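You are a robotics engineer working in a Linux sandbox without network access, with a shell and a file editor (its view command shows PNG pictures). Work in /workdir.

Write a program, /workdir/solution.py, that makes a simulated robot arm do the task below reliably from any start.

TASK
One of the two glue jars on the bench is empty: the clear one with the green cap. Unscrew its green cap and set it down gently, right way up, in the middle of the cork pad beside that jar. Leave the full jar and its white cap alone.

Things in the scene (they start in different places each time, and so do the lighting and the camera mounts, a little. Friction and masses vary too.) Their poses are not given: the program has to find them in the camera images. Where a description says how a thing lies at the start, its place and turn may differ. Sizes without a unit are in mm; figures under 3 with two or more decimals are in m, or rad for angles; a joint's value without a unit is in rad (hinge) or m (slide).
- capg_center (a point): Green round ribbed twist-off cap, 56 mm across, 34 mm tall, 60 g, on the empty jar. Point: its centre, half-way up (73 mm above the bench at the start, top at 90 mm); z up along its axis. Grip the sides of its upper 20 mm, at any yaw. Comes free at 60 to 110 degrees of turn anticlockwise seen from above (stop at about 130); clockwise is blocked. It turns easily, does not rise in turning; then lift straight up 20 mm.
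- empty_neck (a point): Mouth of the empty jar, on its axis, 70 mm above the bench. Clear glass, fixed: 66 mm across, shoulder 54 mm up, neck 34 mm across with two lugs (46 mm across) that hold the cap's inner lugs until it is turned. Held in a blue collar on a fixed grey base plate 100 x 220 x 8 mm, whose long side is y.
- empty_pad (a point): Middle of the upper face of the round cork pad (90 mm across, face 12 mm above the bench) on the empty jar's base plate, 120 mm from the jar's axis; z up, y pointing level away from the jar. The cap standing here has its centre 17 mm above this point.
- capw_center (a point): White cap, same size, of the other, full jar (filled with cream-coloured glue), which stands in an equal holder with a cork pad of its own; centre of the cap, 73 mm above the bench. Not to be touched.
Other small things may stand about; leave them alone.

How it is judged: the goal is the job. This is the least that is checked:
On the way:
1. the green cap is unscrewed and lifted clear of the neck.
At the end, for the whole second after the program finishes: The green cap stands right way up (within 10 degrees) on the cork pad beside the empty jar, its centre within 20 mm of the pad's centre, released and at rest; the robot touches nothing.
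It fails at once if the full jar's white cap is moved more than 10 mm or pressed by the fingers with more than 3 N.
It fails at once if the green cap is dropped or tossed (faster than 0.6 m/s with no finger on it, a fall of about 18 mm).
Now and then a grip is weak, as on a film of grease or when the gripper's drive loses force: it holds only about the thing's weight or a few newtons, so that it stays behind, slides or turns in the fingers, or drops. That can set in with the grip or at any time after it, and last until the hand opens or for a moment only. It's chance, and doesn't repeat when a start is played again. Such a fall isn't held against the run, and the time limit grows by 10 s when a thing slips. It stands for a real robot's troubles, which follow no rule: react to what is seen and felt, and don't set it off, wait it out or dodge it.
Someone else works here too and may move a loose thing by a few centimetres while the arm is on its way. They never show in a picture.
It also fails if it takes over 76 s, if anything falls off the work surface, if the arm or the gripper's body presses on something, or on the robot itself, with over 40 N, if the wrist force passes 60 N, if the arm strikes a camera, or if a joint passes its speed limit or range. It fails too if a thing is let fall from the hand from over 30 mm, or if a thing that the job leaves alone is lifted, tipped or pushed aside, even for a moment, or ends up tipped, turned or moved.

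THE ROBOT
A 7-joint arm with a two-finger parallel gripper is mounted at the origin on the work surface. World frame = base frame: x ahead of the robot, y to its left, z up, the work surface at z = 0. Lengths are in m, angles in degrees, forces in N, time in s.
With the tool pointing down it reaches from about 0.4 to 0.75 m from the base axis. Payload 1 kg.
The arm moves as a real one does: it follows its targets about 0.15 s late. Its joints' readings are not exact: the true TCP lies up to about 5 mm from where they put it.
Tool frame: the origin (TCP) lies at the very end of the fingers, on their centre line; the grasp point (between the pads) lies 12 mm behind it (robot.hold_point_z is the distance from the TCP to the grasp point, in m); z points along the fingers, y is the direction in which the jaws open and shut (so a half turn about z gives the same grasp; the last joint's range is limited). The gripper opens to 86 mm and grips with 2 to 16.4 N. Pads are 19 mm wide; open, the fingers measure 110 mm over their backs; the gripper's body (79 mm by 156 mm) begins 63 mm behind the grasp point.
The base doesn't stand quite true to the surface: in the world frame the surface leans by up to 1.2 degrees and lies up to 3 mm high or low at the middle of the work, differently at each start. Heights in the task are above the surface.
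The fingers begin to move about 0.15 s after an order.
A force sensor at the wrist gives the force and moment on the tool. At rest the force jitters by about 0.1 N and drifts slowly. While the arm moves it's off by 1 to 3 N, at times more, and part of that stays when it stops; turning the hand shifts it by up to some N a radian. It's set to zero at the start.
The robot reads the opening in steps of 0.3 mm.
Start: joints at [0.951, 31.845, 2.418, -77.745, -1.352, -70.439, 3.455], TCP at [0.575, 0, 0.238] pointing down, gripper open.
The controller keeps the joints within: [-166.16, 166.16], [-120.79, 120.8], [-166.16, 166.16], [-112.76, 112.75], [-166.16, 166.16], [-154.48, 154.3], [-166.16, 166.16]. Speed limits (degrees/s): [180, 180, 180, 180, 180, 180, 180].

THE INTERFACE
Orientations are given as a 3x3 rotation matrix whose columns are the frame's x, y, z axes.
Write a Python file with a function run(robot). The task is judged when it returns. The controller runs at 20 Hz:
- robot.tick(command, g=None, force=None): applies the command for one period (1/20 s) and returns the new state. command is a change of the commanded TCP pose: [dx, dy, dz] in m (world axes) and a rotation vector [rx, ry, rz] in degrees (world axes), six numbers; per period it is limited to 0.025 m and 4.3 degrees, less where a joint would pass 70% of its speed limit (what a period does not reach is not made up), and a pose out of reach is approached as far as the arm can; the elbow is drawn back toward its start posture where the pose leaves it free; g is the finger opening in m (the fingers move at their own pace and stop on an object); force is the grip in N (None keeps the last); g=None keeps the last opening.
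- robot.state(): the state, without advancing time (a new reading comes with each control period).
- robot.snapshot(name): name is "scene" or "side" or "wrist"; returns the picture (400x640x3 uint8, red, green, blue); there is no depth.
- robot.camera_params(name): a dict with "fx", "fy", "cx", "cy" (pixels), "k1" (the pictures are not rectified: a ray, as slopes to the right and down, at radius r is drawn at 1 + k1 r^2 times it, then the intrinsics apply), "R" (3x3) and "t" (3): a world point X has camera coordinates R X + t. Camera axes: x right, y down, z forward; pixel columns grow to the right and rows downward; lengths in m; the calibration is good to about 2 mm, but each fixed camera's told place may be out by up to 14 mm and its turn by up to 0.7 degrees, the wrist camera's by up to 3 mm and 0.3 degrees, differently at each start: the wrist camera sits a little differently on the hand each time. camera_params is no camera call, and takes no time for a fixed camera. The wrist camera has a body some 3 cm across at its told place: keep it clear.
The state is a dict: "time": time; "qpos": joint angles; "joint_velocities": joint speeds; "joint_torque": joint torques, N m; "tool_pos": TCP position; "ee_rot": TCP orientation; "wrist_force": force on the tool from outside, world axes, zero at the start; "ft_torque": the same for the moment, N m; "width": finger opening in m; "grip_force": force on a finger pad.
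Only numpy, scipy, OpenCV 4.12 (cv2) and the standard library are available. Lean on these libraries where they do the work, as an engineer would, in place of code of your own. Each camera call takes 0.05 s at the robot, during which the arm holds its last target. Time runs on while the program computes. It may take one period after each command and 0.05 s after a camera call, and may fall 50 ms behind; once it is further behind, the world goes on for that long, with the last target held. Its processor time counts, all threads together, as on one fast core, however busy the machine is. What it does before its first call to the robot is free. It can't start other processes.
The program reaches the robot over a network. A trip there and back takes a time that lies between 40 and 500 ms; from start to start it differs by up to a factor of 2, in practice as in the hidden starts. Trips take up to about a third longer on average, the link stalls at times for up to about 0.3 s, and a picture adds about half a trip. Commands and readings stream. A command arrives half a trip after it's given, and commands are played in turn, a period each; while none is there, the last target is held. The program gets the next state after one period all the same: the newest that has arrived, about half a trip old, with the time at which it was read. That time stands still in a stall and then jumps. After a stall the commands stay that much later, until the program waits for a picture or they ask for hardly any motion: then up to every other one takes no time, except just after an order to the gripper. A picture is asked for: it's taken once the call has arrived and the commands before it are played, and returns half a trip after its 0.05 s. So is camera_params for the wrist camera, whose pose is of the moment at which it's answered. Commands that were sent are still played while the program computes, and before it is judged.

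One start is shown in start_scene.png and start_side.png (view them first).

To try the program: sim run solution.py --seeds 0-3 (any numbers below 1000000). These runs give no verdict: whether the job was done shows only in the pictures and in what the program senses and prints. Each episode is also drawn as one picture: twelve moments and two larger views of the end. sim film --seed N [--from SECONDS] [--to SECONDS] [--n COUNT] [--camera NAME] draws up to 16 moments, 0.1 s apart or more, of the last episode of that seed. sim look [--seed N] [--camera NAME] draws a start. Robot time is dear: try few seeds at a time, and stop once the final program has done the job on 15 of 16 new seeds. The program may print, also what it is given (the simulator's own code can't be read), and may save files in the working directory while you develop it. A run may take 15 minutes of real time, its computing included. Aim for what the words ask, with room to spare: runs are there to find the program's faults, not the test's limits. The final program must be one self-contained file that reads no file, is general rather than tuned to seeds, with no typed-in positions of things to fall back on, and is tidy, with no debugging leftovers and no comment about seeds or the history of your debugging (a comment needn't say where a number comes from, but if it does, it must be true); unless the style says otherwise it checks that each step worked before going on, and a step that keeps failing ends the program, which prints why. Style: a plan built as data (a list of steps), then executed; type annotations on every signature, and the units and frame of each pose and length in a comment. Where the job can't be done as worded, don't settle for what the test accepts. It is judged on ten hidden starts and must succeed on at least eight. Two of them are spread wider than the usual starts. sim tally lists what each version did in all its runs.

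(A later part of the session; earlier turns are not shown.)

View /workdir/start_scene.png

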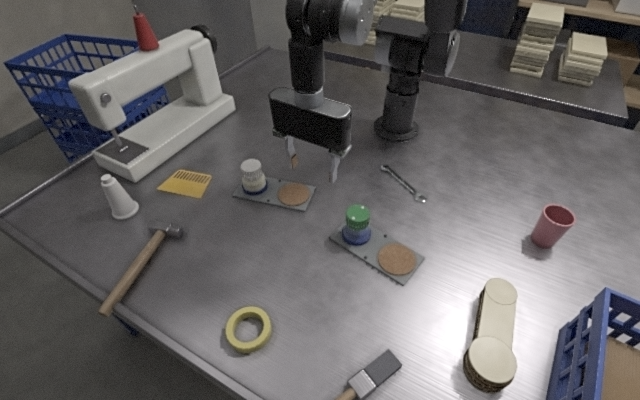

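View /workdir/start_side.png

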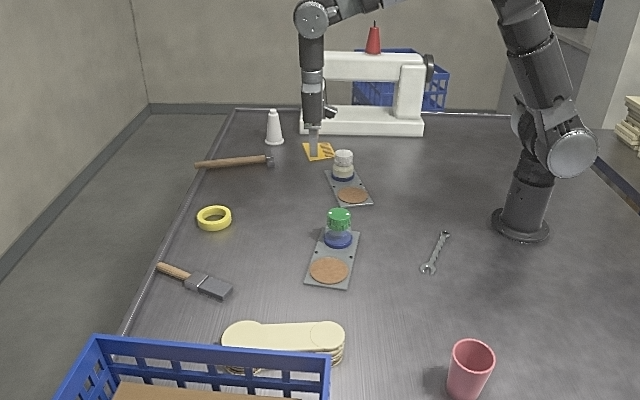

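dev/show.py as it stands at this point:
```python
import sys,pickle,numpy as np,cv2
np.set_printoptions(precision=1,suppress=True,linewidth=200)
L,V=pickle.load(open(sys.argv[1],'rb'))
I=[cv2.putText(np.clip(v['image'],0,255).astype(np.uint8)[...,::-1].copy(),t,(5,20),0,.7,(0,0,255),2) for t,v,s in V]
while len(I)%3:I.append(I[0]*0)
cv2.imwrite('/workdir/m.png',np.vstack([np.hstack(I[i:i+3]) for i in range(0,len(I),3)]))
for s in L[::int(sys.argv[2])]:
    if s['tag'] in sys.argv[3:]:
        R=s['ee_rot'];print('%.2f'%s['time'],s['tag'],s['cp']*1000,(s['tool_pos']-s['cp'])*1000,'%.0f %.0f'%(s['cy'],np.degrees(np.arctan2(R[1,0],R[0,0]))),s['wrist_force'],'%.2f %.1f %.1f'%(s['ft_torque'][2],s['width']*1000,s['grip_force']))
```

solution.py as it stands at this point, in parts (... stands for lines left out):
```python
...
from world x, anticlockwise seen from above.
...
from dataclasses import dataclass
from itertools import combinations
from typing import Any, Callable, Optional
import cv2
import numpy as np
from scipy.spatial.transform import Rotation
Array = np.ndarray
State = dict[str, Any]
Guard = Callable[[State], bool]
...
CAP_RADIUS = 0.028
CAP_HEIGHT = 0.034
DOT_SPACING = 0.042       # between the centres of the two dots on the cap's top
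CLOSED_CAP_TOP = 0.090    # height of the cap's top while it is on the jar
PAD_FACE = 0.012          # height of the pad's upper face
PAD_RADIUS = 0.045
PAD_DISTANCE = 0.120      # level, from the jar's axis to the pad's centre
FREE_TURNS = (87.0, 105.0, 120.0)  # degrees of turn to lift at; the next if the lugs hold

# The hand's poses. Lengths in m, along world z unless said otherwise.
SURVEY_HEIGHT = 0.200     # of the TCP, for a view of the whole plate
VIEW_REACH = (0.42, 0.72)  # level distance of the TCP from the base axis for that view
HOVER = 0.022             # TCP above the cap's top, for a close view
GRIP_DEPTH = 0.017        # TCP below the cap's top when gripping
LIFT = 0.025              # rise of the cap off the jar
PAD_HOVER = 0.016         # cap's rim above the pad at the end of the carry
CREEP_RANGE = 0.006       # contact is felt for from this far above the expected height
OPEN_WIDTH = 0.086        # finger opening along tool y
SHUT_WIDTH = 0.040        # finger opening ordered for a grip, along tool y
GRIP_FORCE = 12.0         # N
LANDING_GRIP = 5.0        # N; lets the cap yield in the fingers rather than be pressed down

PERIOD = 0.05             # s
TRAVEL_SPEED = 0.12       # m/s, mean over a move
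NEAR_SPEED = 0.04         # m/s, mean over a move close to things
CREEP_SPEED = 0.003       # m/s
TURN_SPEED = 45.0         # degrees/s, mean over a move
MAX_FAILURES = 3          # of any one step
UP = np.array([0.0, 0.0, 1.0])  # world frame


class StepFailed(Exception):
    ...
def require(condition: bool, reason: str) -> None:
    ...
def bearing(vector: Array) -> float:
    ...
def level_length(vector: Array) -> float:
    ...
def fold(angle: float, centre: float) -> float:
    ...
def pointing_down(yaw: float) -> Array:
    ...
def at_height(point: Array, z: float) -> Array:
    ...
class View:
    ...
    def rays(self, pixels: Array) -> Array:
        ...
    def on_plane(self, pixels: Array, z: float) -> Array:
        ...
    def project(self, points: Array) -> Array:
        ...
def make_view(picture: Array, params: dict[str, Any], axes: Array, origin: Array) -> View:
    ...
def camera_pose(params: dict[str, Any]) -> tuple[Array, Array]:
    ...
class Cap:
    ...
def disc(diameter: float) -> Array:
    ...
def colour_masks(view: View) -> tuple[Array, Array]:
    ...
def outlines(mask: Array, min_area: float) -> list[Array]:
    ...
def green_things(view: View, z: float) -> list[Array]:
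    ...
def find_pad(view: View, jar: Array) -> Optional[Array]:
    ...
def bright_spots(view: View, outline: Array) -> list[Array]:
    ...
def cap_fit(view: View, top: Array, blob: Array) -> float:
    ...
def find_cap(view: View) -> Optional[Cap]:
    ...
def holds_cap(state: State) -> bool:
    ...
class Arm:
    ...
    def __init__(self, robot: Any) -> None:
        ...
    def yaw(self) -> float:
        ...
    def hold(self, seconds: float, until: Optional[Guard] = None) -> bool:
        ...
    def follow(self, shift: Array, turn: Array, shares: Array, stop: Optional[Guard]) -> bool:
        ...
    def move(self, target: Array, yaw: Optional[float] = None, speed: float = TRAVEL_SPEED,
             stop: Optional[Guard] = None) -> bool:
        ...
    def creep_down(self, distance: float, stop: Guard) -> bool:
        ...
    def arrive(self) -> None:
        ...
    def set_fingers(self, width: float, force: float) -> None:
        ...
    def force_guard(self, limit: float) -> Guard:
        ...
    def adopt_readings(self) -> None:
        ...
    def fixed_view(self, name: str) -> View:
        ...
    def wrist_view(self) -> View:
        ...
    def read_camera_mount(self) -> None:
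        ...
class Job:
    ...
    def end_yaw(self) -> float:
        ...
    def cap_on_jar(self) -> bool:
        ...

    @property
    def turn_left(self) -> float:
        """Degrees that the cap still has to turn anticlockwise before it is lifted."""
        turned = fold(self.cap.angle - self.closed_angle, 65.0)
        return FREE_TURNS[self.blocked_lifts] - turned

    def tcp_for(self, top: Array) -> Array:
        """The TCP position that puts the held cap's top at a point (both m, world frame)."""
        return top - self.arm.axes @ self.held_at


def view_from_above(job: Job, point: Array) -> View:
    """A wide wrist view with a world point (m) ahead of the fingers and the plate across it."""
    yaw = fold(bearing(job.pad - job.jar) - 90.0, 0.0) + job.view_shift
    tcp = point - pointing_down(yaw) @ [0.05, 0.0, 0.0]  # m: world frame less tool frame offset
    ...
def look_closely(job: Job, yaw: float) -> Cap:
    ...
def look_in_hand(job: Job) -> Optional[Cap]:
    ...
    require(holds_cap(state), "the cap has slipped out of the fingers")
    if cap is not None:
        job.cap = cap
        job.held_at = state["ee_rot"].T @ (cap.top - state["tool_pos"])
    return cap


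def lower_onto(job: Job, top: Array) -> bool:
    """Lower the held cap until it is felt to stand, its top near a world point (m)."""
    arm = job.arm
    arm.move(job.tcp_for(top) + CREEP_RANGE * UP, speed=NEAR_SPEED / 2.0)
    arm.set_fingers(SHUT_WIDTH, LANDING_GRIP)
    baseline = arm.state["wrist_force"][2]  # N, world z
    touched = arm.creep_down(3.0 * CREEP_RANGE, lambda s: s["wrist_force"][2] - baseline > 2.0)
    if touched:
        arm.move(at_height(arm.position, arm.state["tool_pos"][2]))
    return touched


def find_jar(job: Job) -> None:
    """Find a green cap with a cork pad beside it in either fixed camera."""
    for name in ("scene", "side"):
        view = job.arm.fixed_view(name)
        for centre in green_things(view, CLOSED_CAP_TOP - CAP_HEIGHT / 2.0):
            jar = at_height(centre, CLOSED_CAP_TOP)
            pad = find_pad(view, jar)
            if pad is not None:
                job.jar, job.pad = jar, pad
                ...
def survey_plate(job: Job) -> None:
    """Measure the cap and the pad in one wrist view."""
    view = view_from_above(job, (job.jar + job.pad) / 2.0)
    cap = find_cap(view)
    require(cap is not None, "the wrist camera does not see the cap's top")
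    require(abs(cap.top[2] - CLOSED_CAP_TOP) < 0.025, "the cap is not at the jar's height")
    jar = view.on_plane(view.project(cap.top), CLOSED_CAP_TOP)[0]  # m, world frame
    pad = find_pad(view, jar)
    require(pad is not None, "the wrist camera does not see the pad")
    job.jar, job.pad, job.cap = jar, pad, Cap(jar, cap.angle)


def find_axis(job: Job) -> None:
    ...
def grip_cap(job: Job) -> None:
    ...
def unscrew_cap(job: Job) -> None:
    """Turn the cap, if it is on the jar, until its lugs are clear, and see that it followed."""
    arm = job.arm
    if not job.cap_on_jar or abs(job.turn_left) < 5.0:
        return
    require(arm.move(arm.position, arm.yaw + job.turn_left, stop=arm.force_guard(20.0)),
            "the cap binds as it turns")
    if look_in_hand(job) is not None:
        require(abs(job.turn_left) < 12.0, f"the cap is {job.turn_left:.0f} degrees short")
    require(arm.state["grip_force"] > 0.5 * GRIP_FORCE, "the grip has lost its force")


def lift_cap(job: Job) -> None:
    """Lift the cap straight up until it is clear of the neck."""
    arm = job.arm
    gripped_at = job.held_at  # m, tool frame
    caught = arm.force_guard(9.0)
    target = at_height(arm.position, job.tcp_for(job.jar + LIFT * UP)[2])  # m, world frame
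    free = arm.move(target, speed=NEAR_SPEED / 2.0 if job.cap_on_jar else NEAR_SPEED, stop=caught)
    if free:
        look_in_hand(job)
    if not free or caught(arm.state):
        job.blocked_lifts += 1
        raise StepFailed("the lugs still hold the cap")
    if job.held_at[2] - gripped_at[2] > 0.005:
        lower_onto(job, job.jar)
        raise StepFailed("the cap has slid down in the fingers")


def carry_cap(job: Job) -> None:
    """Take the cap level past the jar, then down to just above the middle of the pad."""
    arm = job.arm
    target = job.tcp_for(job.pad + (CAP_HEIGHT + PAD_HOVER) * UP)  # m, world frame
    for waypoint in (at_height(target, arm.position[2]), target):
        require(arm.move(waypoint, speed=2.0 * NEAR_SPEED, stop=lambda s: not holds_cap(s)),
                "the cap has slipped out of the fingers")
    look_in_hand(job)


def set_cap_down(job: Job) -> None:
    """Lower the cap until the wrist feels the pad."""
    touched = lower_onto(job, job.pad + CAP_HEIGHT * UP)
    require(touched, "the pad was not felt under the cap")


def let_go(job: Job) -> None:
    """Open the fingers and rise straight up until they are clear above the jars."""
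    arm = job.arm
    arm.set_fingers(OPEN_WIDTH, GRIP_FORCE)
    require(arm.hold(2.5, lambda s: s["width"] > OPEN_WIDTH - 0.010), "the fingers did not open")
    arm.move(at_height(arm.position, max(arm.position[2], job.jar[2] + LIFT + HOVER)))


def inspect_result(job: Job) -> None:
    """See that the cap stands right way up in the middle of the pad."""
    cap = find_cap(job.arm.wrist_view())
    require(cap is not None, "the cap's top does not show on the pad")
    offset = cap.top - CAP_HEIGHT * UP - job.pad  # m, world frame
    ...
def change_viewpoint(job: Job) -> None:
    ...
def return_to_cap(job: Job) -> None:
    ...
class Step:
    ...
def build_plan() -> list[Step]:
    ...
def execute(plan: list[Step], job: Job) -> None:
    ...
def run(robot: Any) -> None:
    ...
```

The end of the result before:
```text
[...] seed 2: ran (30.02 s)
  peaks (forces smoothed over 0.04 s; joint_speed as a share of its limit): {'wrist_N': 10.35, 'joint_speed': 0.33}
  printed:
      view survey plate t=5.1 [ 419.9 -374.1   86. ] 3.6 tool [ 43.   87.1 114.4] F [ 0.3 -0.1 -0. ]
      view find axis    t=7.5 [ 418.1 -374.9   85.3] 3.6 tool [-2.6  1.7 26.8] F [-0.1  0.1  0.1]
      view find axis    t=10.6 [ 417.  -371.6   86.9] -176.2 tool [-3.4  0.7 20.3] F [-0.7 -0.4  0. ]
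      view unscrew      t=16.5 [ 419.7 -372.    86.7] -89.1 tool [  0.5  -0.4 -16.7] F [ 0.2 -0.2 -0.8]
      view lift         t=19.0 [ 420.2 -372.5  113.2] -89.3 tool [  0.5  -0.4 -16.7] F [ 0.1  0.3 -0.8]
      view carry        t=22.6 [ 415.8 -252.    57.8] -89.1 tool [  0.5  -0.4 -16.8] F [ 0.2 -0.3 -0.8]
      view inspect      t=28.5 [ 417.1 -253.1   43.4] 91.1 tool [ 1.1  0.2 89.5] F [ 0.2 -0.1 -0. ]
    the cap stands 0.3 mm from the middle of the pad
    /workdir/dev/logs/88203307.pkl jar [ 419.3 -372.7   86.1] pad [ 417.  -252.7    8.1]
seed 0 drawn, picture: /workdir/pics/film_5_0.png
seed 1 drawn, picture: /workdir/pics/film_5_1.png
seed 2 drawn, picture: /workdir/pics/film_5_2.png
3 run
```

```bash
cd /workdir; python3 dev/show.py dev/logs/88200313.pkl 3 lift 'set down' 'let go'; echo; python3 dev/show.py dev/logs/88203307.pkl 4 grip unscrew lift 'set down' 'let go'
```

View /workdir/m.png

View /workdir/pics/film_5_2.png

```text
15.78 lift [471.9 148.6  81.8] [-0.2  0.   0.2] 61 61 [-1.8 -1.2  0.3] 0.02 55.7 12.0
15.91 lift [471.9 148.6  83.8] [-0.2  0.  -1.9] 61 61 [-1.8 -1.1  0.3] 0.03 55.7 12.0
16.07 lift [471.9 148.6  87.1] [-0.3 -0.1 -5.4] 61 61 [-1.7 -1.4  0.3] 0.03 55.7 12.0
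16.23 lift [471.9 148.6  91.4] [-0.5 -0.2 -9.2] 61 61 [-1.7 -1.4  0.1] 0.02 55.7 12.0
16.38 lift [471.9 148.6  96. ] [ -0.7  -0.3 -12.6] 61 61 [-2.  -1.8  0.2] 0.02 55.7 12.0
16.52 lift [471.9 148.6 100.3] [ -1.   -0.5 -15.4] 61 61 [-1.1 -1.5  0.1] 0.03 55.7 12.0
16.60 lift [471.9 148.6 103.7] [ -1.1  -0.6 -16.9] 61 61 [-1.2 -1.9 -0.1] 0.02 55.7 12.0
16.81 lift [471.9 148.6 105.6] [ -1.7   0.7 -11.1] 61 61 [-2.3 -0.7  0.4] 0.00 55.7 12.0
16.97 lift [471.9 148.6 106. ] [-0.8  0.2 -6.1] 61 61 [-2.4 -1.3  0.3] 0.03 55.7 12.0
17.12 lift [471.9 148.6 106. ] [-0.6  0.1 -2.4] 61 61 [-2.2 -0.9  0.9] 0.02 55.7 12.0
17.26 lift [471.9 148.6 106. ] [-0.5  0.  -0.5] 61 61 [-2.2 -1.   0.5] 0.03 55.7 12.0
21.19 set down [527.6 253.8  57.7] [-0.6 -0.1  0.3] 61 61 [-2.1 -0.9  0.6] 0.03 55.7 12.0
21.31 set down [527.5 253.7  56.1] [-0.5 -0.1  1.7] 61 61 [-2.3 -0.9  0.4] 0.03 55.7 12.0
21.48 set down [527.3 253.6  52.4] [-0.3  0.1  5.5] 61 61 [-2.2 -0.8  0.6] 0.03 55.7 12.0
21.57 set down [527.1 253.4  48.2] [-0.1  0.3  9.6] 61 61 [-2.1 -0.7  0.5] 0.02 55.7 12.0
21.78 set down [527.  253.3  45.8] [ 0.4  0.5 10.3] 61 61 [-1.9 -0.5  0.6] 0.01 55.7 12.0
21.93 set down [527.  253.3  45.5] [0.3 0.5 7. ] 61 61 [-2.1 -0.9  1.2] 0.03 55.7 12.0
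22.05 set down [527.  253.3  45. ] [-0.2  0.2  4. ] 61 61 [-2.3 -0.9  0.6] 0.04 55.7 12.0
22.15 set down [527.  253.3  44.6] [-0.4  0.1  2.4] 61 61 [-2.2 -0.8  0.1] 0.02 55.7 5.0
22.37 set down [527.  253.3  44.1] [-0.3  0.   1.7] 61 61 [-2.1 -0.5  0.6] 0.03 55.7 5.0
22.52 set down [527.  253.3  43.7] [-0.5 -0.   1.7] 61 61 [-2.1 -0.8  0.4] 0.03 55.7 5.0
22.68 set down [527.  253.3  43.2] [-0.4 -0.1  2. ] 61 61 [-2.1 -1.1  0.4] 0.05 55.7 5.0
22.80 set down [527.  253.3  42.8] [-0.5 -0.1  2. ] 61 61 [-2.  -0.7  0.3] 0.00 55.7 5.0
22.95 set down [527.  253.3  42.3] [-0.6 -0.1  1.9] 61 61 [-2.2 -0.7  0.5] 0.02 55.7 5.0
23.12 set down [527.  253.3  41.9] [-0.7 -0.2  1.8] 61 61 [-2.2 -1.   0.7] 0.03 55.7 5.0
23.27 set down [527.  253.3  41.4] [-0.8 -0.2  1.8] 61 61 [-2.2 -0.9  0.4] 0.01 55.7 5.0
23.43 set down [527.  253.3  41. ] [-0.8 -0.3  1.7] 61 61 [-2.2 -0.8  0.8] 0.01 55.7 5.0
23.57 set down [527.  253.3  40.5] [-0.9 -0.5  1.8] 61 61 [-2.6 -1.2  2.9] 0.06 55.7 5.0
23.73 set down [527.  253.3  40.9] [-0.9 -0.5  1.4] 61 61 [-3.4 -1.5  5.2] 0.02 55.7 5.0
23.86 set down [527.  253.3  42.2] [-0.9 -0.6 -0. ] 61 61 [-3.7 -1.6  6.9] 0.02 55.7 5.0
23.99 let go [527.  253.3  42.3] [-0.8 -0.6 -0.3] 61 61 [-4.1 -1.6  8.6] 0.03 55.7 5.0
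24.06 let go [527.  253.3  42.3] [-0.8 -0.6 -0.3] 61 61 [-4.1 -1.6  8.3] 0.01 55.7 5.0
24.33 let go [527.  253.3  42.3] [-0.9 -0.6 -0.3] 61 61 [-3.7 -1.7  8.1] 0.01 55.7 12.0
24.47 let go [527.  253.3  42.3] [-1.6 -0.5 -1.9] 61 61 [-2.8 -1.1  0.5] 0.03 65.5 0.0
24.62 let go [527.  253.3  42.3] [-1.6 -0.7 -1.4] 61 61 [-2.4 -1.3  1. ] 0.02 84.4 0.0
24.76 let go [527.  253.3  49.3] [-1.  -0.2 -7.6] 61 61 [-2.5 -0.9  1.2] 0.01 85.4 0.0
24.93 let go [527.  253.3  68.1] [ -1.   -0.1 -26.3] 61 61 [-2.3 -0.7  1.1] 0.02 85.4 0.0
25.07 let go [527.  253.3  93.9] [ -0.9  -0.4 -51.9] 61 61 [-2.  -1.   0.9] 0.01 85.4 0.0
25.23 let go [527.  253.3 119.6] [ -2.9  -1.2 -73.8] 61 61 [-2.  -2.   0.3] 0.03 85.4 0.0
25.38 let go [527.  253.3 138.5] [ -1.   -0.3 -72.3] 61 61 [-2.8 -0.7  0.6] 0.03 85.4 0.0

10.73 grip [ 418.1 -374.8  107.3] [-0.2 -0.1 -0. ] -85 -85 [-0.7 -0.3 -0.1] 0.02 85.4 0.0
10.92 grip [ 419.2 -372.9  108.1] [-1.3 -1.9 -0.8] -85 -85 [-0.7 -0.5  0. ] 0.03 85.4 0.0
11.12 grip [ 419.3 -372.7  106. ] [-1.4 -2.1  1.3] -85 -85 [-0.6 -0.5  0. ] -0.00 85.4 0.0
11.33 grip [ 419.3 -372.7   97.5] [-1.1 -1.2 10.1] -85 -85 [-1.  -0.5 -0.2] 0.02 85.4 0.0
11.55 grip [ 419.3 -372.7   85.6] [ 0.   0.1 22.6] -85 -85 [-0.7 -0.4  0.2] 0.01 85.4 0.0
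11.73 grip [ 419.3 -372.7   74.8] [-0.   0.  30.3] -85 -85 [-0.7 -0.2  0.1] -0.01 85.4 0.0
11.87 grip [ 419.3 -372.7   69.4] [ 0.8 -0.5 32.8] -85 -85 [-0.5 -0.4  0.3] 0.01 85.4 0.0
12.12 grip [ 419.3 -372.7   69.1] [ 0.2  0.  16.6] -85 -85 [-0.5 -0.3 -0.6] 0.01 85.4 0.0
12.31 grip [ 419.3 -372.7   69.1] [-0.2  0.2  5.7] -85 -85 [-0.4 -0.4 -0.1] -0.00 85.4 0.0
12.55 grip [ 419.3 -372.7   69.1] [-0.2  0.1  0.4] -85 -85 [-0.7 -0.6 -0. ] 0.01 85.4 0.0
12.73 grip [ 419.3 -372.7   69.1] [-0.5  0.4 -1.2] -85 -85 [-0.6 -0.5  0.1] -0.01 85.4 0.0
12.95 grip [ 419.3 -372.7   69.1] [-1.   0.7 -2.7] -85 -85 [-0.6 -0.7  0.1] -0.01 85.4 0.0
13.15 grip [ 419.3 -372.7   69.1] [-0.5  0.3 -1.2] -85 -85 [-0.5 -0.5  0.2] 0.00 81.6 0.0
13.35 grip [ 419.3 -372.7   69.1] [-0.3  0.3 -0.4] -85 -85 [-0.8 -0.5 -0.9] 0.00 55.7 12.0
13.56 unscrew [ 419.3 -372.7   69.1] [-0.3  0.3 -0.2] -84 -85 [-0.8 -0.5 -0.7] 0.01 55.7 12.0
13.75 unscrew [ 419.3 -372.7   69.1] [-0.2  0.2  0. ] -78 -85 [-0.8 -0.3 -0.7] 0.03 55.7 12.0
13.88 unscrew [ 419.3 -372.7   69.1] [-0.2  0.2  0. ] -69 -85 [-0.8 -0.4 -0.8] 0.02 55.7 12.0
14.10 unscrew [ 419.3 -372.7   69.1] [-0.1  0.3  0. ] -57 -84 [-0.3 -0.5 -0.7] -0.01 55.7 12.0
14.34 unscrew [ 419.3 -372.7   69.1] [-0.2  0.2  0. ] -43 -79 [-0.4 -0.1 -1.4] 0.00 55.7 12.0
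14.56 unscrew [ 419.3 -372.7   69.1] [-0.3  0.   0.1] -30 -69 [-0.8  0.  -1. ] 0.00 55.7 12.0
14.74 unscrew [ 419.3 -372.7   69.1] [-0.5 -0.1  0.2] -17 -58 [-0.5 -0.3 -0.2] -0.01 55.7 12.0
14.87 unscrew [ 419.3 -372.7   69.1] [-0.6 -0.2  0.2] -7 -50 [-0.2 -0.4 -1. ] 0.01 55.7 12.0
15.12 unscrew [ 419.3 -372.7   69.1] [-0.8 -0.4  0.3] -0 -32 [-0.7 -0.2 -0.3] 0.01 55.7 12.0
15.36 unscrew [ 419.3 -372.7   69.1] [-0.9 -0.6  0.4] 2 -17 [-0.5  0.4 -0.3] -0.00 55.7 12.0
15.47 unscrew [ 419.3 -372.7   69.1] [-0.9 -0.7  0.4] 2 -11 [-0.3 -0.3 -0.3] 0.01 55.7 12.0
15.75 unscrew [ 419.3 -372.7   69.1] [-0.9 -0.8  0.5] 2 -1 [-0.2  0.2 -0.6] -0.00 55.7 12.0
16.71 lift [ 419.3 -372.7   70. ] [-0.1  0.2 -0.6] 2 2 [ 0.  -0.1 -0.8] 0.02 55.7 12.0
16.79 lift [ 419.3 -372.7   73.4] [-0.1  0.2 -4.1] 2 2 [ 0.1 -0.2 -0.8] -0.01 55.7 12.0
17.01 lift [ 419.3 -372.7   78.7] [-0.1  0.2 -9.5] 2 2 [ 0.1 -0.  -0.7] 0.00 55.7 12.0
17.29 lift [ 419.3 -372.7   84.8] [  0.1   0.  -15.1] 2 2 [-0.   0.  -0.9] -0.00 55.7 12.0
17.51 lift [ 419.3 -372.7   90.1] [ -0.2   0.5 -18.9] 2 2 [ 0.2 -0.1 -1.1] -0.01 55.7 12.0
17.68 lift [ 419.3 -372.7   93.6] [ -1.    1.3 -20.2] 2 2 [-0.1 -0.1 -1.4] 0.01 55.7 12.0
17.86 lift [ 419.3 -372.7   94.4] [ -0.3   0.4 -13.5] 2 2 [-0.2  0.1 -0.4] -0.01 55.7 12.0
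18.12 lift [ 419.3 -372.7   94.4] [-0.1  0.2 -5.1] 2 2 [ 0.3  0.1 -0.7] -0.00 55.7 12.0
22.73 set down [ 416.5 -253.1   39.7] [-1.3  0.8  1.3] 2 2 [ 0.  -0.1 -0.6] -0.01 55.7 12.0
22.96 set down [ 416.4 -253.1   34.3] [-0.3  0.3  7.1] 2 2 [-0.1 -0.1 -0.7] 0.00 55.7 12.0
23.04 set down [ 416.4 -253.1   31.3] [-0.3  0.2 10. ] 2 2 [ 0.  -0.  -0.7] -0.00 55.7 12.0
23.36 set down [ 416.4 -253.1   30.9] [0.1 0.1 6.8] 2 2 [ 0.2  0.2 -0.5] -0.00 55.7 12.0
23.54 set down [ 416.4 -253.1   30.3] [ 0.4 -0.   2.9] 2 2 [ 0.  -0.  -0.6] -0.00 55.7 12.0
23.70 set down [ 416.4 -253.1   29.7] [ 0.4 -0.1  2.1] 2 2 [-0.  -0.1 -0.5] 0.01 56.0 5.0
23.93 set down [ 416.4 -253.1   29.1] [0.2 0.  2. ] 2 2 [-0.2 -0.2 -0.6] 0.01 56.0 5.0
24.16 set down [ 416.4 -253.1   28.5] [-0.2  0.3  1.8] 2 2 [ 0.1  0.  -0.5] 0.00 56.0 5.0
24.28 set down [ 416.4 -253.1   27.9] [-0.4  0.4  1.9] 2 2 [ 0.1 -0.2 -0.6] 0.03 56.0 5.0
24.44 set down [ 416.4 -253.1   27.3] [-0.7  0.5  2. ] 2 2 [ 0.1 -0.2 -0.6] 0.00 56.0 5.0
24.66 set down [ 416.4 -253.1   26.7] [-1.   0.6  2. ] 2 2 [-0.   0.   0.5] 0.01 56.0 4.9
24.95 set down [ 416.4 -253.1   26.1] [-0.1  0.3  1.9] 2 2 [0.1 0.3 0.7] 0.03 56.0 4.9
25.06 set down [ 416.4 -253.1   25.5] [-0.1  0.3  2.1] 2 2 [-0.   0.1  0.6] -0.01 56.0 4.9
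25.24 set down [ 416.4 -253.1   25.2] [-0.1  0.3  2.1] 2 2 [0.1 0.5 1.9] 0.00 56.0 5.0
25.54 set down [ 416.4 -253.1   27.1] [-0.   0.3  0.1] 2 2 [-1.   1.8  8.2] 0.01 56.0 5.0
25.68 let go [ 416.4 -253.1   27.2] [-0.   0.3 -0.1] 2 2 [-1.1  2.1 10.1] -0.00 56.0 5.0
25.93 let go [ 416.4 -253.1   27.2] [ 0.1  0.3 -0.5] 2 2 [-1.   2.1  9.7] -0.01 56.0 5.0
26.12 let go [ 416.4 -253.1   27.2] [ 0.2  0.1 -0.5] 2 2 [-1.   1.4  7.8] -0.01 55.7 12.0
26.31 let go [ 416.4 -253.1   27.2] [-0.1 -0.2 -1.2] 2 2 [-0.9 -0.2 -0.4] -0.00 66.9 0.0
26.55 let go [ 416.4 -253.1   28. ] [-0.  -0.1 -1.5] 2 2 [ 0.2 -0.6 -0.1] -0.00 85.4 0.0
26.68 let go [ 416.4 -253.1   46.1] [ -0.5   0.3 -19.7] 2 2 [-0.1 -0.4  0.1] 0.00 85.4 0.0
26.94 let go [ 416.4 -253.1   80.2] [ -0.3   0.3 -53.5] 2 2 [-0.3 -0.4  0. ] -0.01 85.4 0.0
27.14 let go [ 416.4 -253.1  114.2] [ -1.3   0.9 -86.9] 2 2 [ 0. -0. -1.] -0.01 85.4 0.0
27.33 let go [ 416.4 -253.1  132.3] [ -0.8   0.8 -86.6] 2 2 [-0.4 -0.1 -0.6] -0.01 85.4 0.0
```

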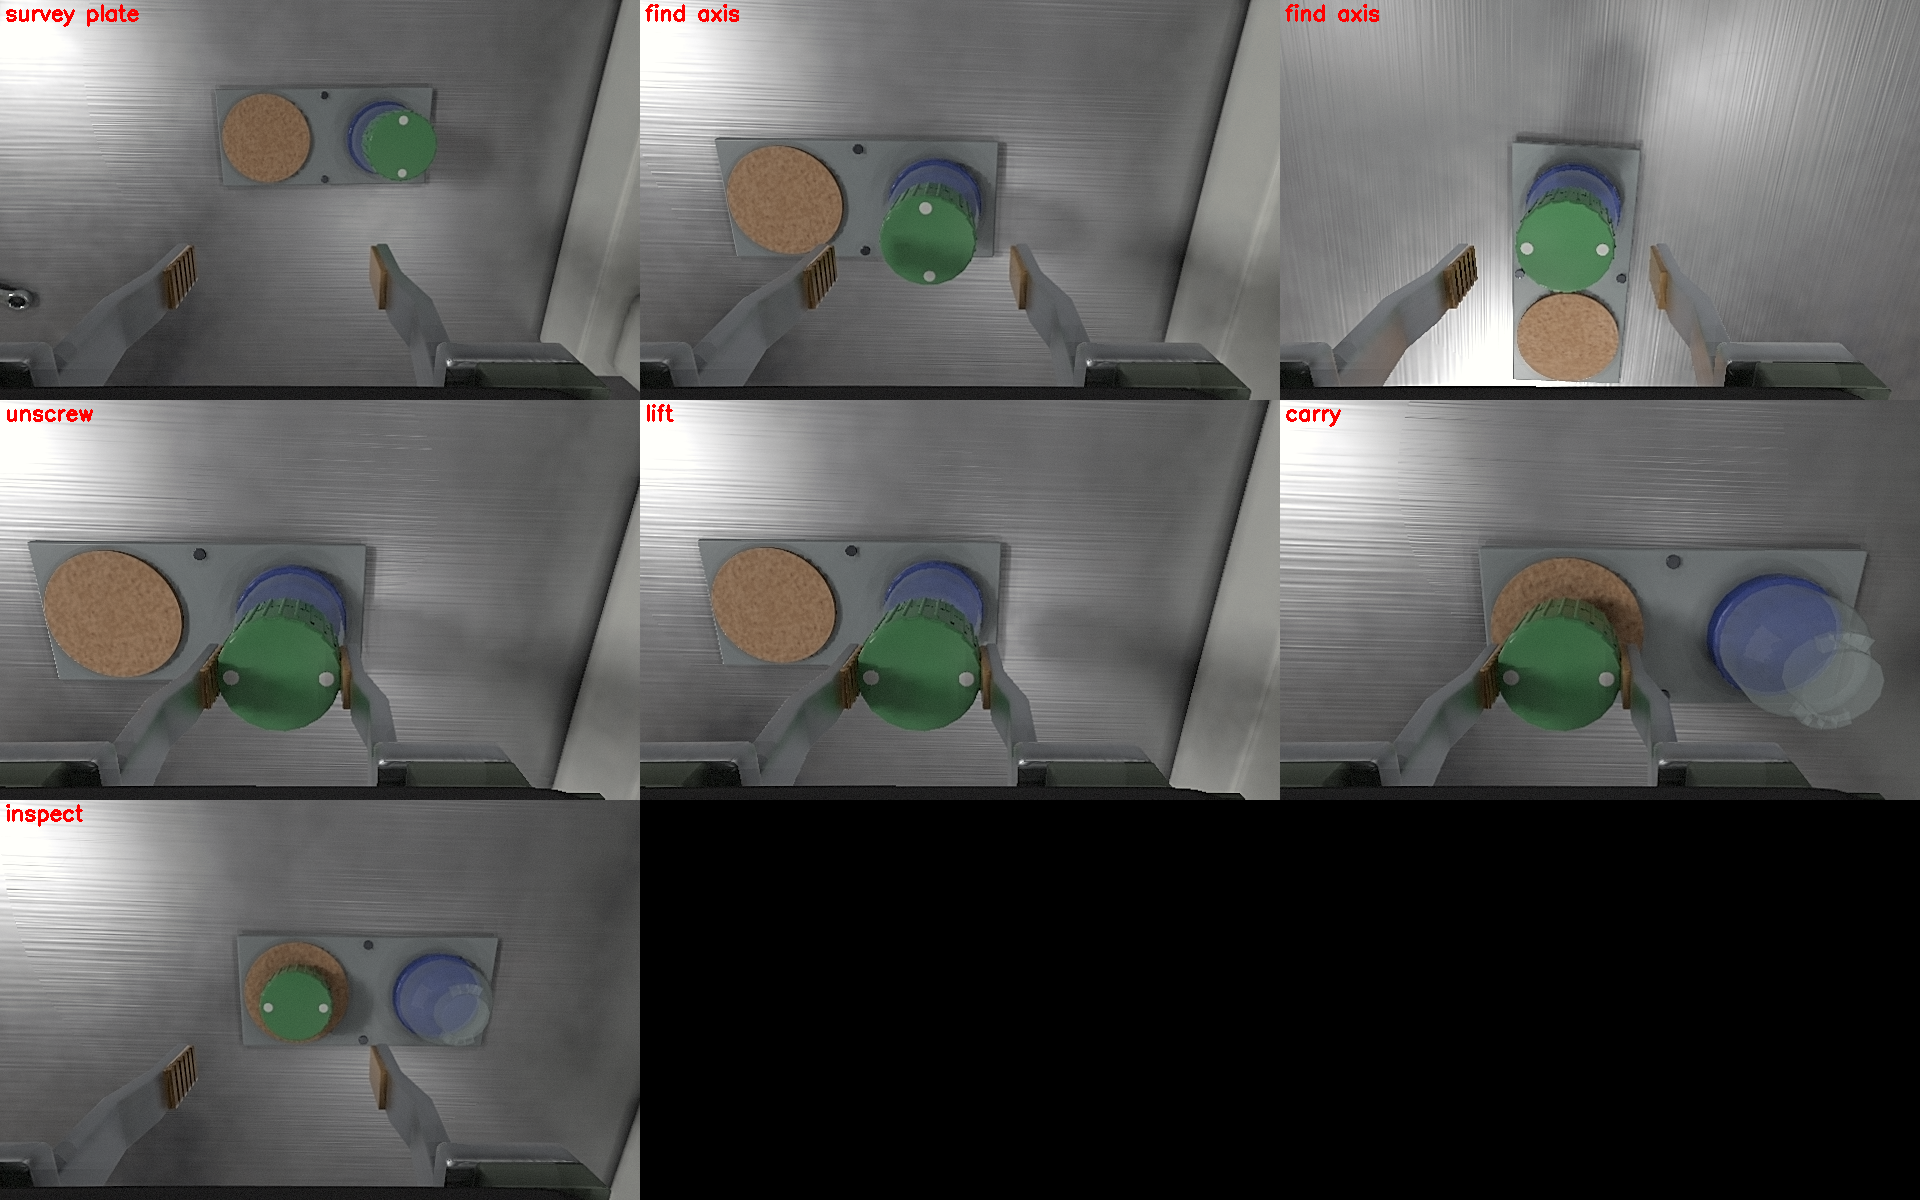

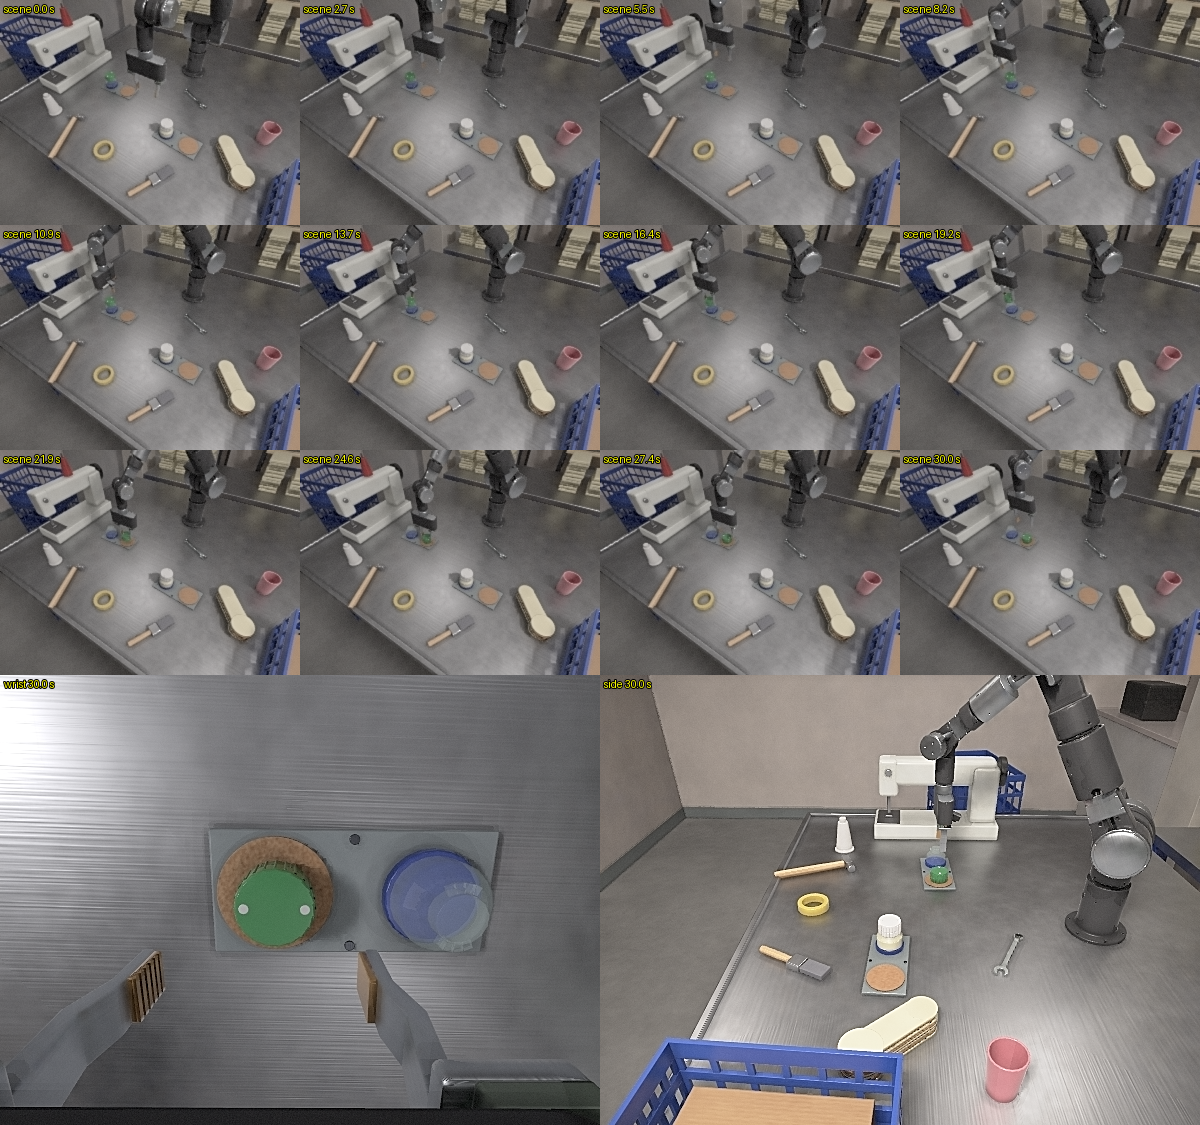

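```bash
cd /workdir; sim tally; python3 -c "
import pickle,numpy as np,cv2
L,V=pickle.load(open('dev/logs/88200313.pkl','rb'))
I=[cv2.resize(np.clip(v['image'],0,255).astype(np.uint8)[170:360,180:380,::-1],None,fx=3,fy=3,interpolation=cv2.INTER_CUBIC) for t,v,s in V[3:6]]
cv2.imwrite('m.png',np.hstack(I))"
```

View /workdir/m.png

```text
version 1, dev/probe.py: 1 runs, on seeds 0; peak wrist force 2 N, highest fall 0 mm, largest shift of a thing to be left alone 0 mm
version 2, dev/exp1.py: 1 runs, on seeds 0; peak wrist force 20 N, highest fall 0 mm, largest shift of a thing to be left alone 0 mm
version 3, dev/logged.py: 3 runs, on seeds 0-2; peak wrist force 10 N, highest fall 0 mm, largest shift of a thing to be left alone 0 mm
The program as it stands hasn't run.
```

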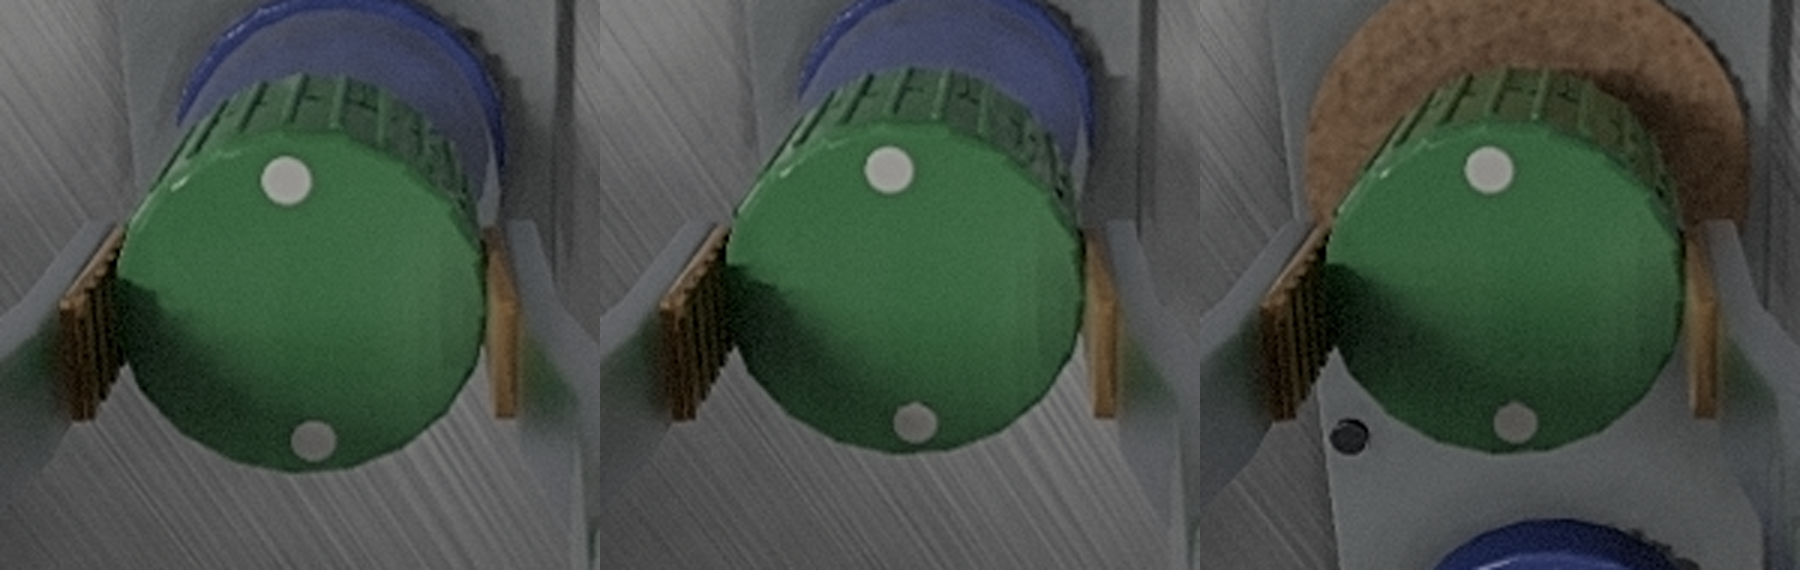

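```bash
cd /workdir; cat > dev/edit1.py <<'E'
s=open('solution.py').read()
def rep(a,b):
    global s
    assert s.count(a)==1,a
    s=s.replace(a,b)
def func(name,new):
    global s
    i=s.index('def '+name+'(');j=s.index('\n\n\n',i);s=s[:i]+new.strip()+s[j:]
rep("105.0, 120.0","103.0, 118.0")
rep("""PAD_HOVER = 0.016         # cap's rim above the pad at the end of the carry
CREEP_RANGE = 0.006       # contact is felt for from this far above the expected height
""","""LANDING_START = 0.003     # TCP above where the cap's top will stand, as a landing begins
LANDING_OVERRUN = 0.007   # contact is felt for until this far below the expected height
MAX_SLIDE = 0.004         # of the cap along tool z, beyond which it is gripped afresh
""")
rep("LANDING_GRIP = 5.0","LANDING_GRIP = 3.0")
rep("CREEP_SPEED = 0.003","CREEP_SPEED = 0.005")
func('lower_onto','''
def lower_onto(job: Job, top: Array) -> bool:
    """Lower the held cap until its top is near a world point (m); True if it is felt to stand.

    The slow part begins with the fingertips above that point, so that they cannot
    ram a cap that has fallen out of them.
    """
    arm = job.arm
    arm.move(job.tcp_over(top, LANDING_START), speed=NEAR_SPEED)
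    arm.set_fingers(SHUT_WIDTH, LANDING_GRIP)
    contact = arm.state["wrist_force"][2] + 2.0  # N, world z
    stopped = arm.creep_down(LANDING_START + GRIP_DEPTH + LANDING_OVERRUN,
                             lambda s: s["wrist_force"][2] > contact or not holds_cap(s))
    arm.move(at_height(arm.position, arm.state["tool_pos"][2]))
    return stopped and holds_cap(arm.state)
''')
rep('''    def tcp_for(self, top: Array) -> Array:
        """The TCP position that puts the held cap's top at a point (both m, world frame)."""
        return top - self.arm.axes @ self.held_at
''','''    def tcp_over(self, point: Array, height: float) -> Array:
        """TCP position a height above a point, the held cap centred over it (m, world frame)."""
        return at_height(point - self.arm.axes @ self.held_at, point[2] + height)
''')
rep('''    jar = view.on_plane(view.project(cap.top), CLOSED_CAP_TOP)[0]  # m, world frame
    pad = find_pad(view, jar)
''','''    pad = find_pad(view, cap.top)  # m, world frame
''')
rep("jar, pad, Cap(jar, cap.angle)","cap.top, pad, cap")
func('lift_cap','''
def lift_cap(job: Job) -> None:
    """Lift the cap straight up, clear of the neck; put it back if it catches or slides."""
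    arm = job.arm
    seat = job.cap.top                          # m, world frame
    gripped_at = job.held_at                    # m, tool frame
    snag = arm.state["wrist_force"][2] - 7.0    # N, world z
    free = arm.move(at_height(arm.position, job.jar[2] - GRIP_DEPTH + LIFT),
                    speed=NEAR_SPEED / 2.0 if job.cap_on_jar else NEAR_SPEED,
                    stop=lambda s: s["wrist_force"][2] < snag)
    if not free:
        job.blocked_lifts += 1
    look_in_hand(job)
    slide = job.held_at[2] - gripped_at[2]  # m, tool z
    if not free or slide > MAX_SLIDE:
        if job.cap.top[2] - seat[2] > MAX_SLIDE or job.cap.top is seat:
            lower_onto(job, seat)
        raise StepFailed(f"the cap has slid {1000 * slide:.0f} mm down in the fingers" if free
                         else "the lugs still hold the cap")
''')
rep('''        if job.cap.top[2] - seat[2] > MAX_SLIDE or job.cap.top is seat:
            lower_onto(job, seat)
''','''        if cap is None or cap.top[2] - seat[2] > 0.005:
            lower_onto(job, seat)
''')
rep("    look_in_hand(job)\n    slide","    cap = look_in_hand(job)\n    slide")
rep("job.tcp_for(job.pad + (CAP_HEIGHT + PAD_HOVER) * UP)","job.tcp_over(job.pad + CAP_HEIGHT * UP, LANDING_START)")
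func('let_go','''
def let_go(job: Job) -> None:
    """Open the fingers and rise straight up until they are clear above the jars."""
    arm = job.arm
    arm.set_fingers(OPEN_WIDTH, LANDING_GRIP)
    require(arm.hold(2.5, lambda s: s["width"] > OPEN_WIDTH - 0.010), "the fingers did not open")
    arm.move(at_height(arm.position, max(arm.position[2], job.jar[2] + LIFT + HOVER)))
''')
open('solution.py','w').write(s)
E
python3 dev/edit1.py
cat > dev/f_drop.py <<'E'
_S={}
def _fault(c,g,f):
    j=_J[0]
    if _T[0]=='carry' and 'a' not in _S and level_length(j.arm.position-j.jar)>DIST:
        _S['a']=len(_L); return c,0.062,f
    if 'a' in _S and len(_L)==_S['a']+5: return c,SHUT_WIDTH,f
    return c,g,f
E
cat > dev/f_turn.py <<'E'
_S={'n':0}
def _fault(c,g,f):
    if _T[0]=='unscrew':
        _S['n']+=1
        if _S['n']==16: return c,0.062,f
        if _S['n']==36: return c,SHUT_WIDTH,f
    return c,g,f
E
cat solution.py dev/tail.py dev/f_turn.py > dev/t1.py; sim run dev/t1.py --seeds 3
(cat solution.py dev/tail.py dev/f_drop.py; echo DIST=0.09) > dev/t2.py; sim run dev/t2.py --seeds 4
```

```text
seed 3: ran (44.31 s)
  peaks (forces smoothed over 0.04 s; joint_speed as a share of its limit): {'wrist_N': 6.74, 'joint_speed': 0.35}
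  printed:
      view survey plate t=4.7 [ 591.6 -342.9   91.1] 7.1 tool [ 46.8  65.3 112.3] F [-0.2  0.3 -0.3]
      view find axis    t=7.0 [ 590.  -342.9   88.4] 7.6 tool [-1.6 -0.3 24.6] F [-0.3  0.  -0.2]
      view find axis    t=10.3 [ 588.6 -344.    93.8] -171.8 tool [ 0.7  1.5 16.5] F [-0.  -0.8 -0.3]
      view unscrew      t=16.4 [ 586.8 -344.    90.8] -140.5 tool [ -2.    0.8 -15. ] F [ 0.2 -0.  -0.8]
    'unscrew' failed at 16.4 s: the cap is 56 degrees short
      view R:unscrew    t=19.2 [ 587.7 -343.8   90.8] -140.9 tool [-1.4  0.7 48.7] F [-0.   0.1 -0.3]
      view R:unscrew    t=21.7 [ 585.7 -343.4   89.4] -140.6 tool [-1.6  1.3 21.6] F [ 0.1 -0.2 -0.1]
      view unscrew      t=27.6 [ 587.  -344.7   92.7] -83.6 tool [  1.5   1.1 -16. ] F [ 2.8  1.2 -1.5]
      view lift         t=30.3 [ 587.7 -344.5  118.5] -83.9 tool [  1.7   1.1 -15.9] F [-0.2  0.  -0.9]
      view carry        t=33.7 [ 579.7 -223.    68.3] -83.6 tool [  1.8   1.1 -16.3] F [-0.1  0.2 -1. ]
      view inspect      t=42.7 [ 579.3 -222.    48. ] -83.9 tool [ 1.2  0.1 91.9] F [-0.2  0.1 -0.2]
    the cap stands 1.3 mm from the middle of the pad
    /workdir/dev/logs/88613725.pkl jar [ 588.7 -342.7   91.1] pad [ 580.2 -223.    13.1]
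seed 3 drawn, picture: /workdir/pics/film_6_3.png
1 run
seed 4: ran (46.04 s, 0.11 s of it while the program computed)
  peaks (forces smoothed over 0.04 s; joint_speed as a share of its limit): {'wrist_N': 7.16, 'joint_speed': 0.38}
  printed:
      view survey plate t=4.9 [585.  235.6  91.3] -21.1 tool [ 58.9  52.7 119.7] F [0.2 0.4 1. ]
      view find axis    t=8.2 [586.7 238.8  92.7] -21.1 tool [ 4.2  0.9 20.4] F [ 1.7 -0.4  0.9]
      view find axis    t=11.4 [584.2 234.3  93.9] -21.3 tool [-1.3  5.3 20.5] F [0.1 0.5 1.1]
      view unscrew      t=17.4 [582.1 239.6  96.3] 65.7 tool [  1.4  -1.4 -18.3] F [ 1.6 -1.2  0.3]
      view lift         t=20.1 [582.5 239.8 122. ] -114.3 tool [  1.2  -1.4 -18.1] F [ 1.5 -0.5  0.2]
    'carry' failed at 22.0 s: the cap has slipped out of the fingers
      view R:carry      t=24.9 [616.7 323.8  48.4] 65.8 tool [-26.4  -3.5  91.8] F [ 1.4 -0.7  0.9]
      view R:carry      t=27.1 [616.  323.7  47.1] 65.9 tool [-0.3 -0.5 23.9] F [ 1.5 -0.3  1. ]
      view lift         t=33.0 [614.3 324.1 118.8] 65.6 tool [ -0.3  -1.5 -17.7] F [ 1.4 -0.6 -0. ]
      view carry        t=35.1 [630.6 348.2  70.2] 65.6 tool [ -0.3  -1.5 -17.8] F [ 1.4 -0.5  0.1]
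    'set down' failed at 41.2 s: the pad was not felt under the cap
      view inspect      t=44.4 [631.  348.5  47.3] 65.7 tool [ 0.5 -0.7 92.4] F [ 1.6 -0.4  0.7]
    the cap stands 0.6 mm from the middle of the pad
    /workdir/dev/logs/88650451.pkl jar [583.  237.9  93.3] pad [630.6 348.   15.3]
seed 4 drawn, picture: /workdir/pics/film_7_4.png
1 run
```

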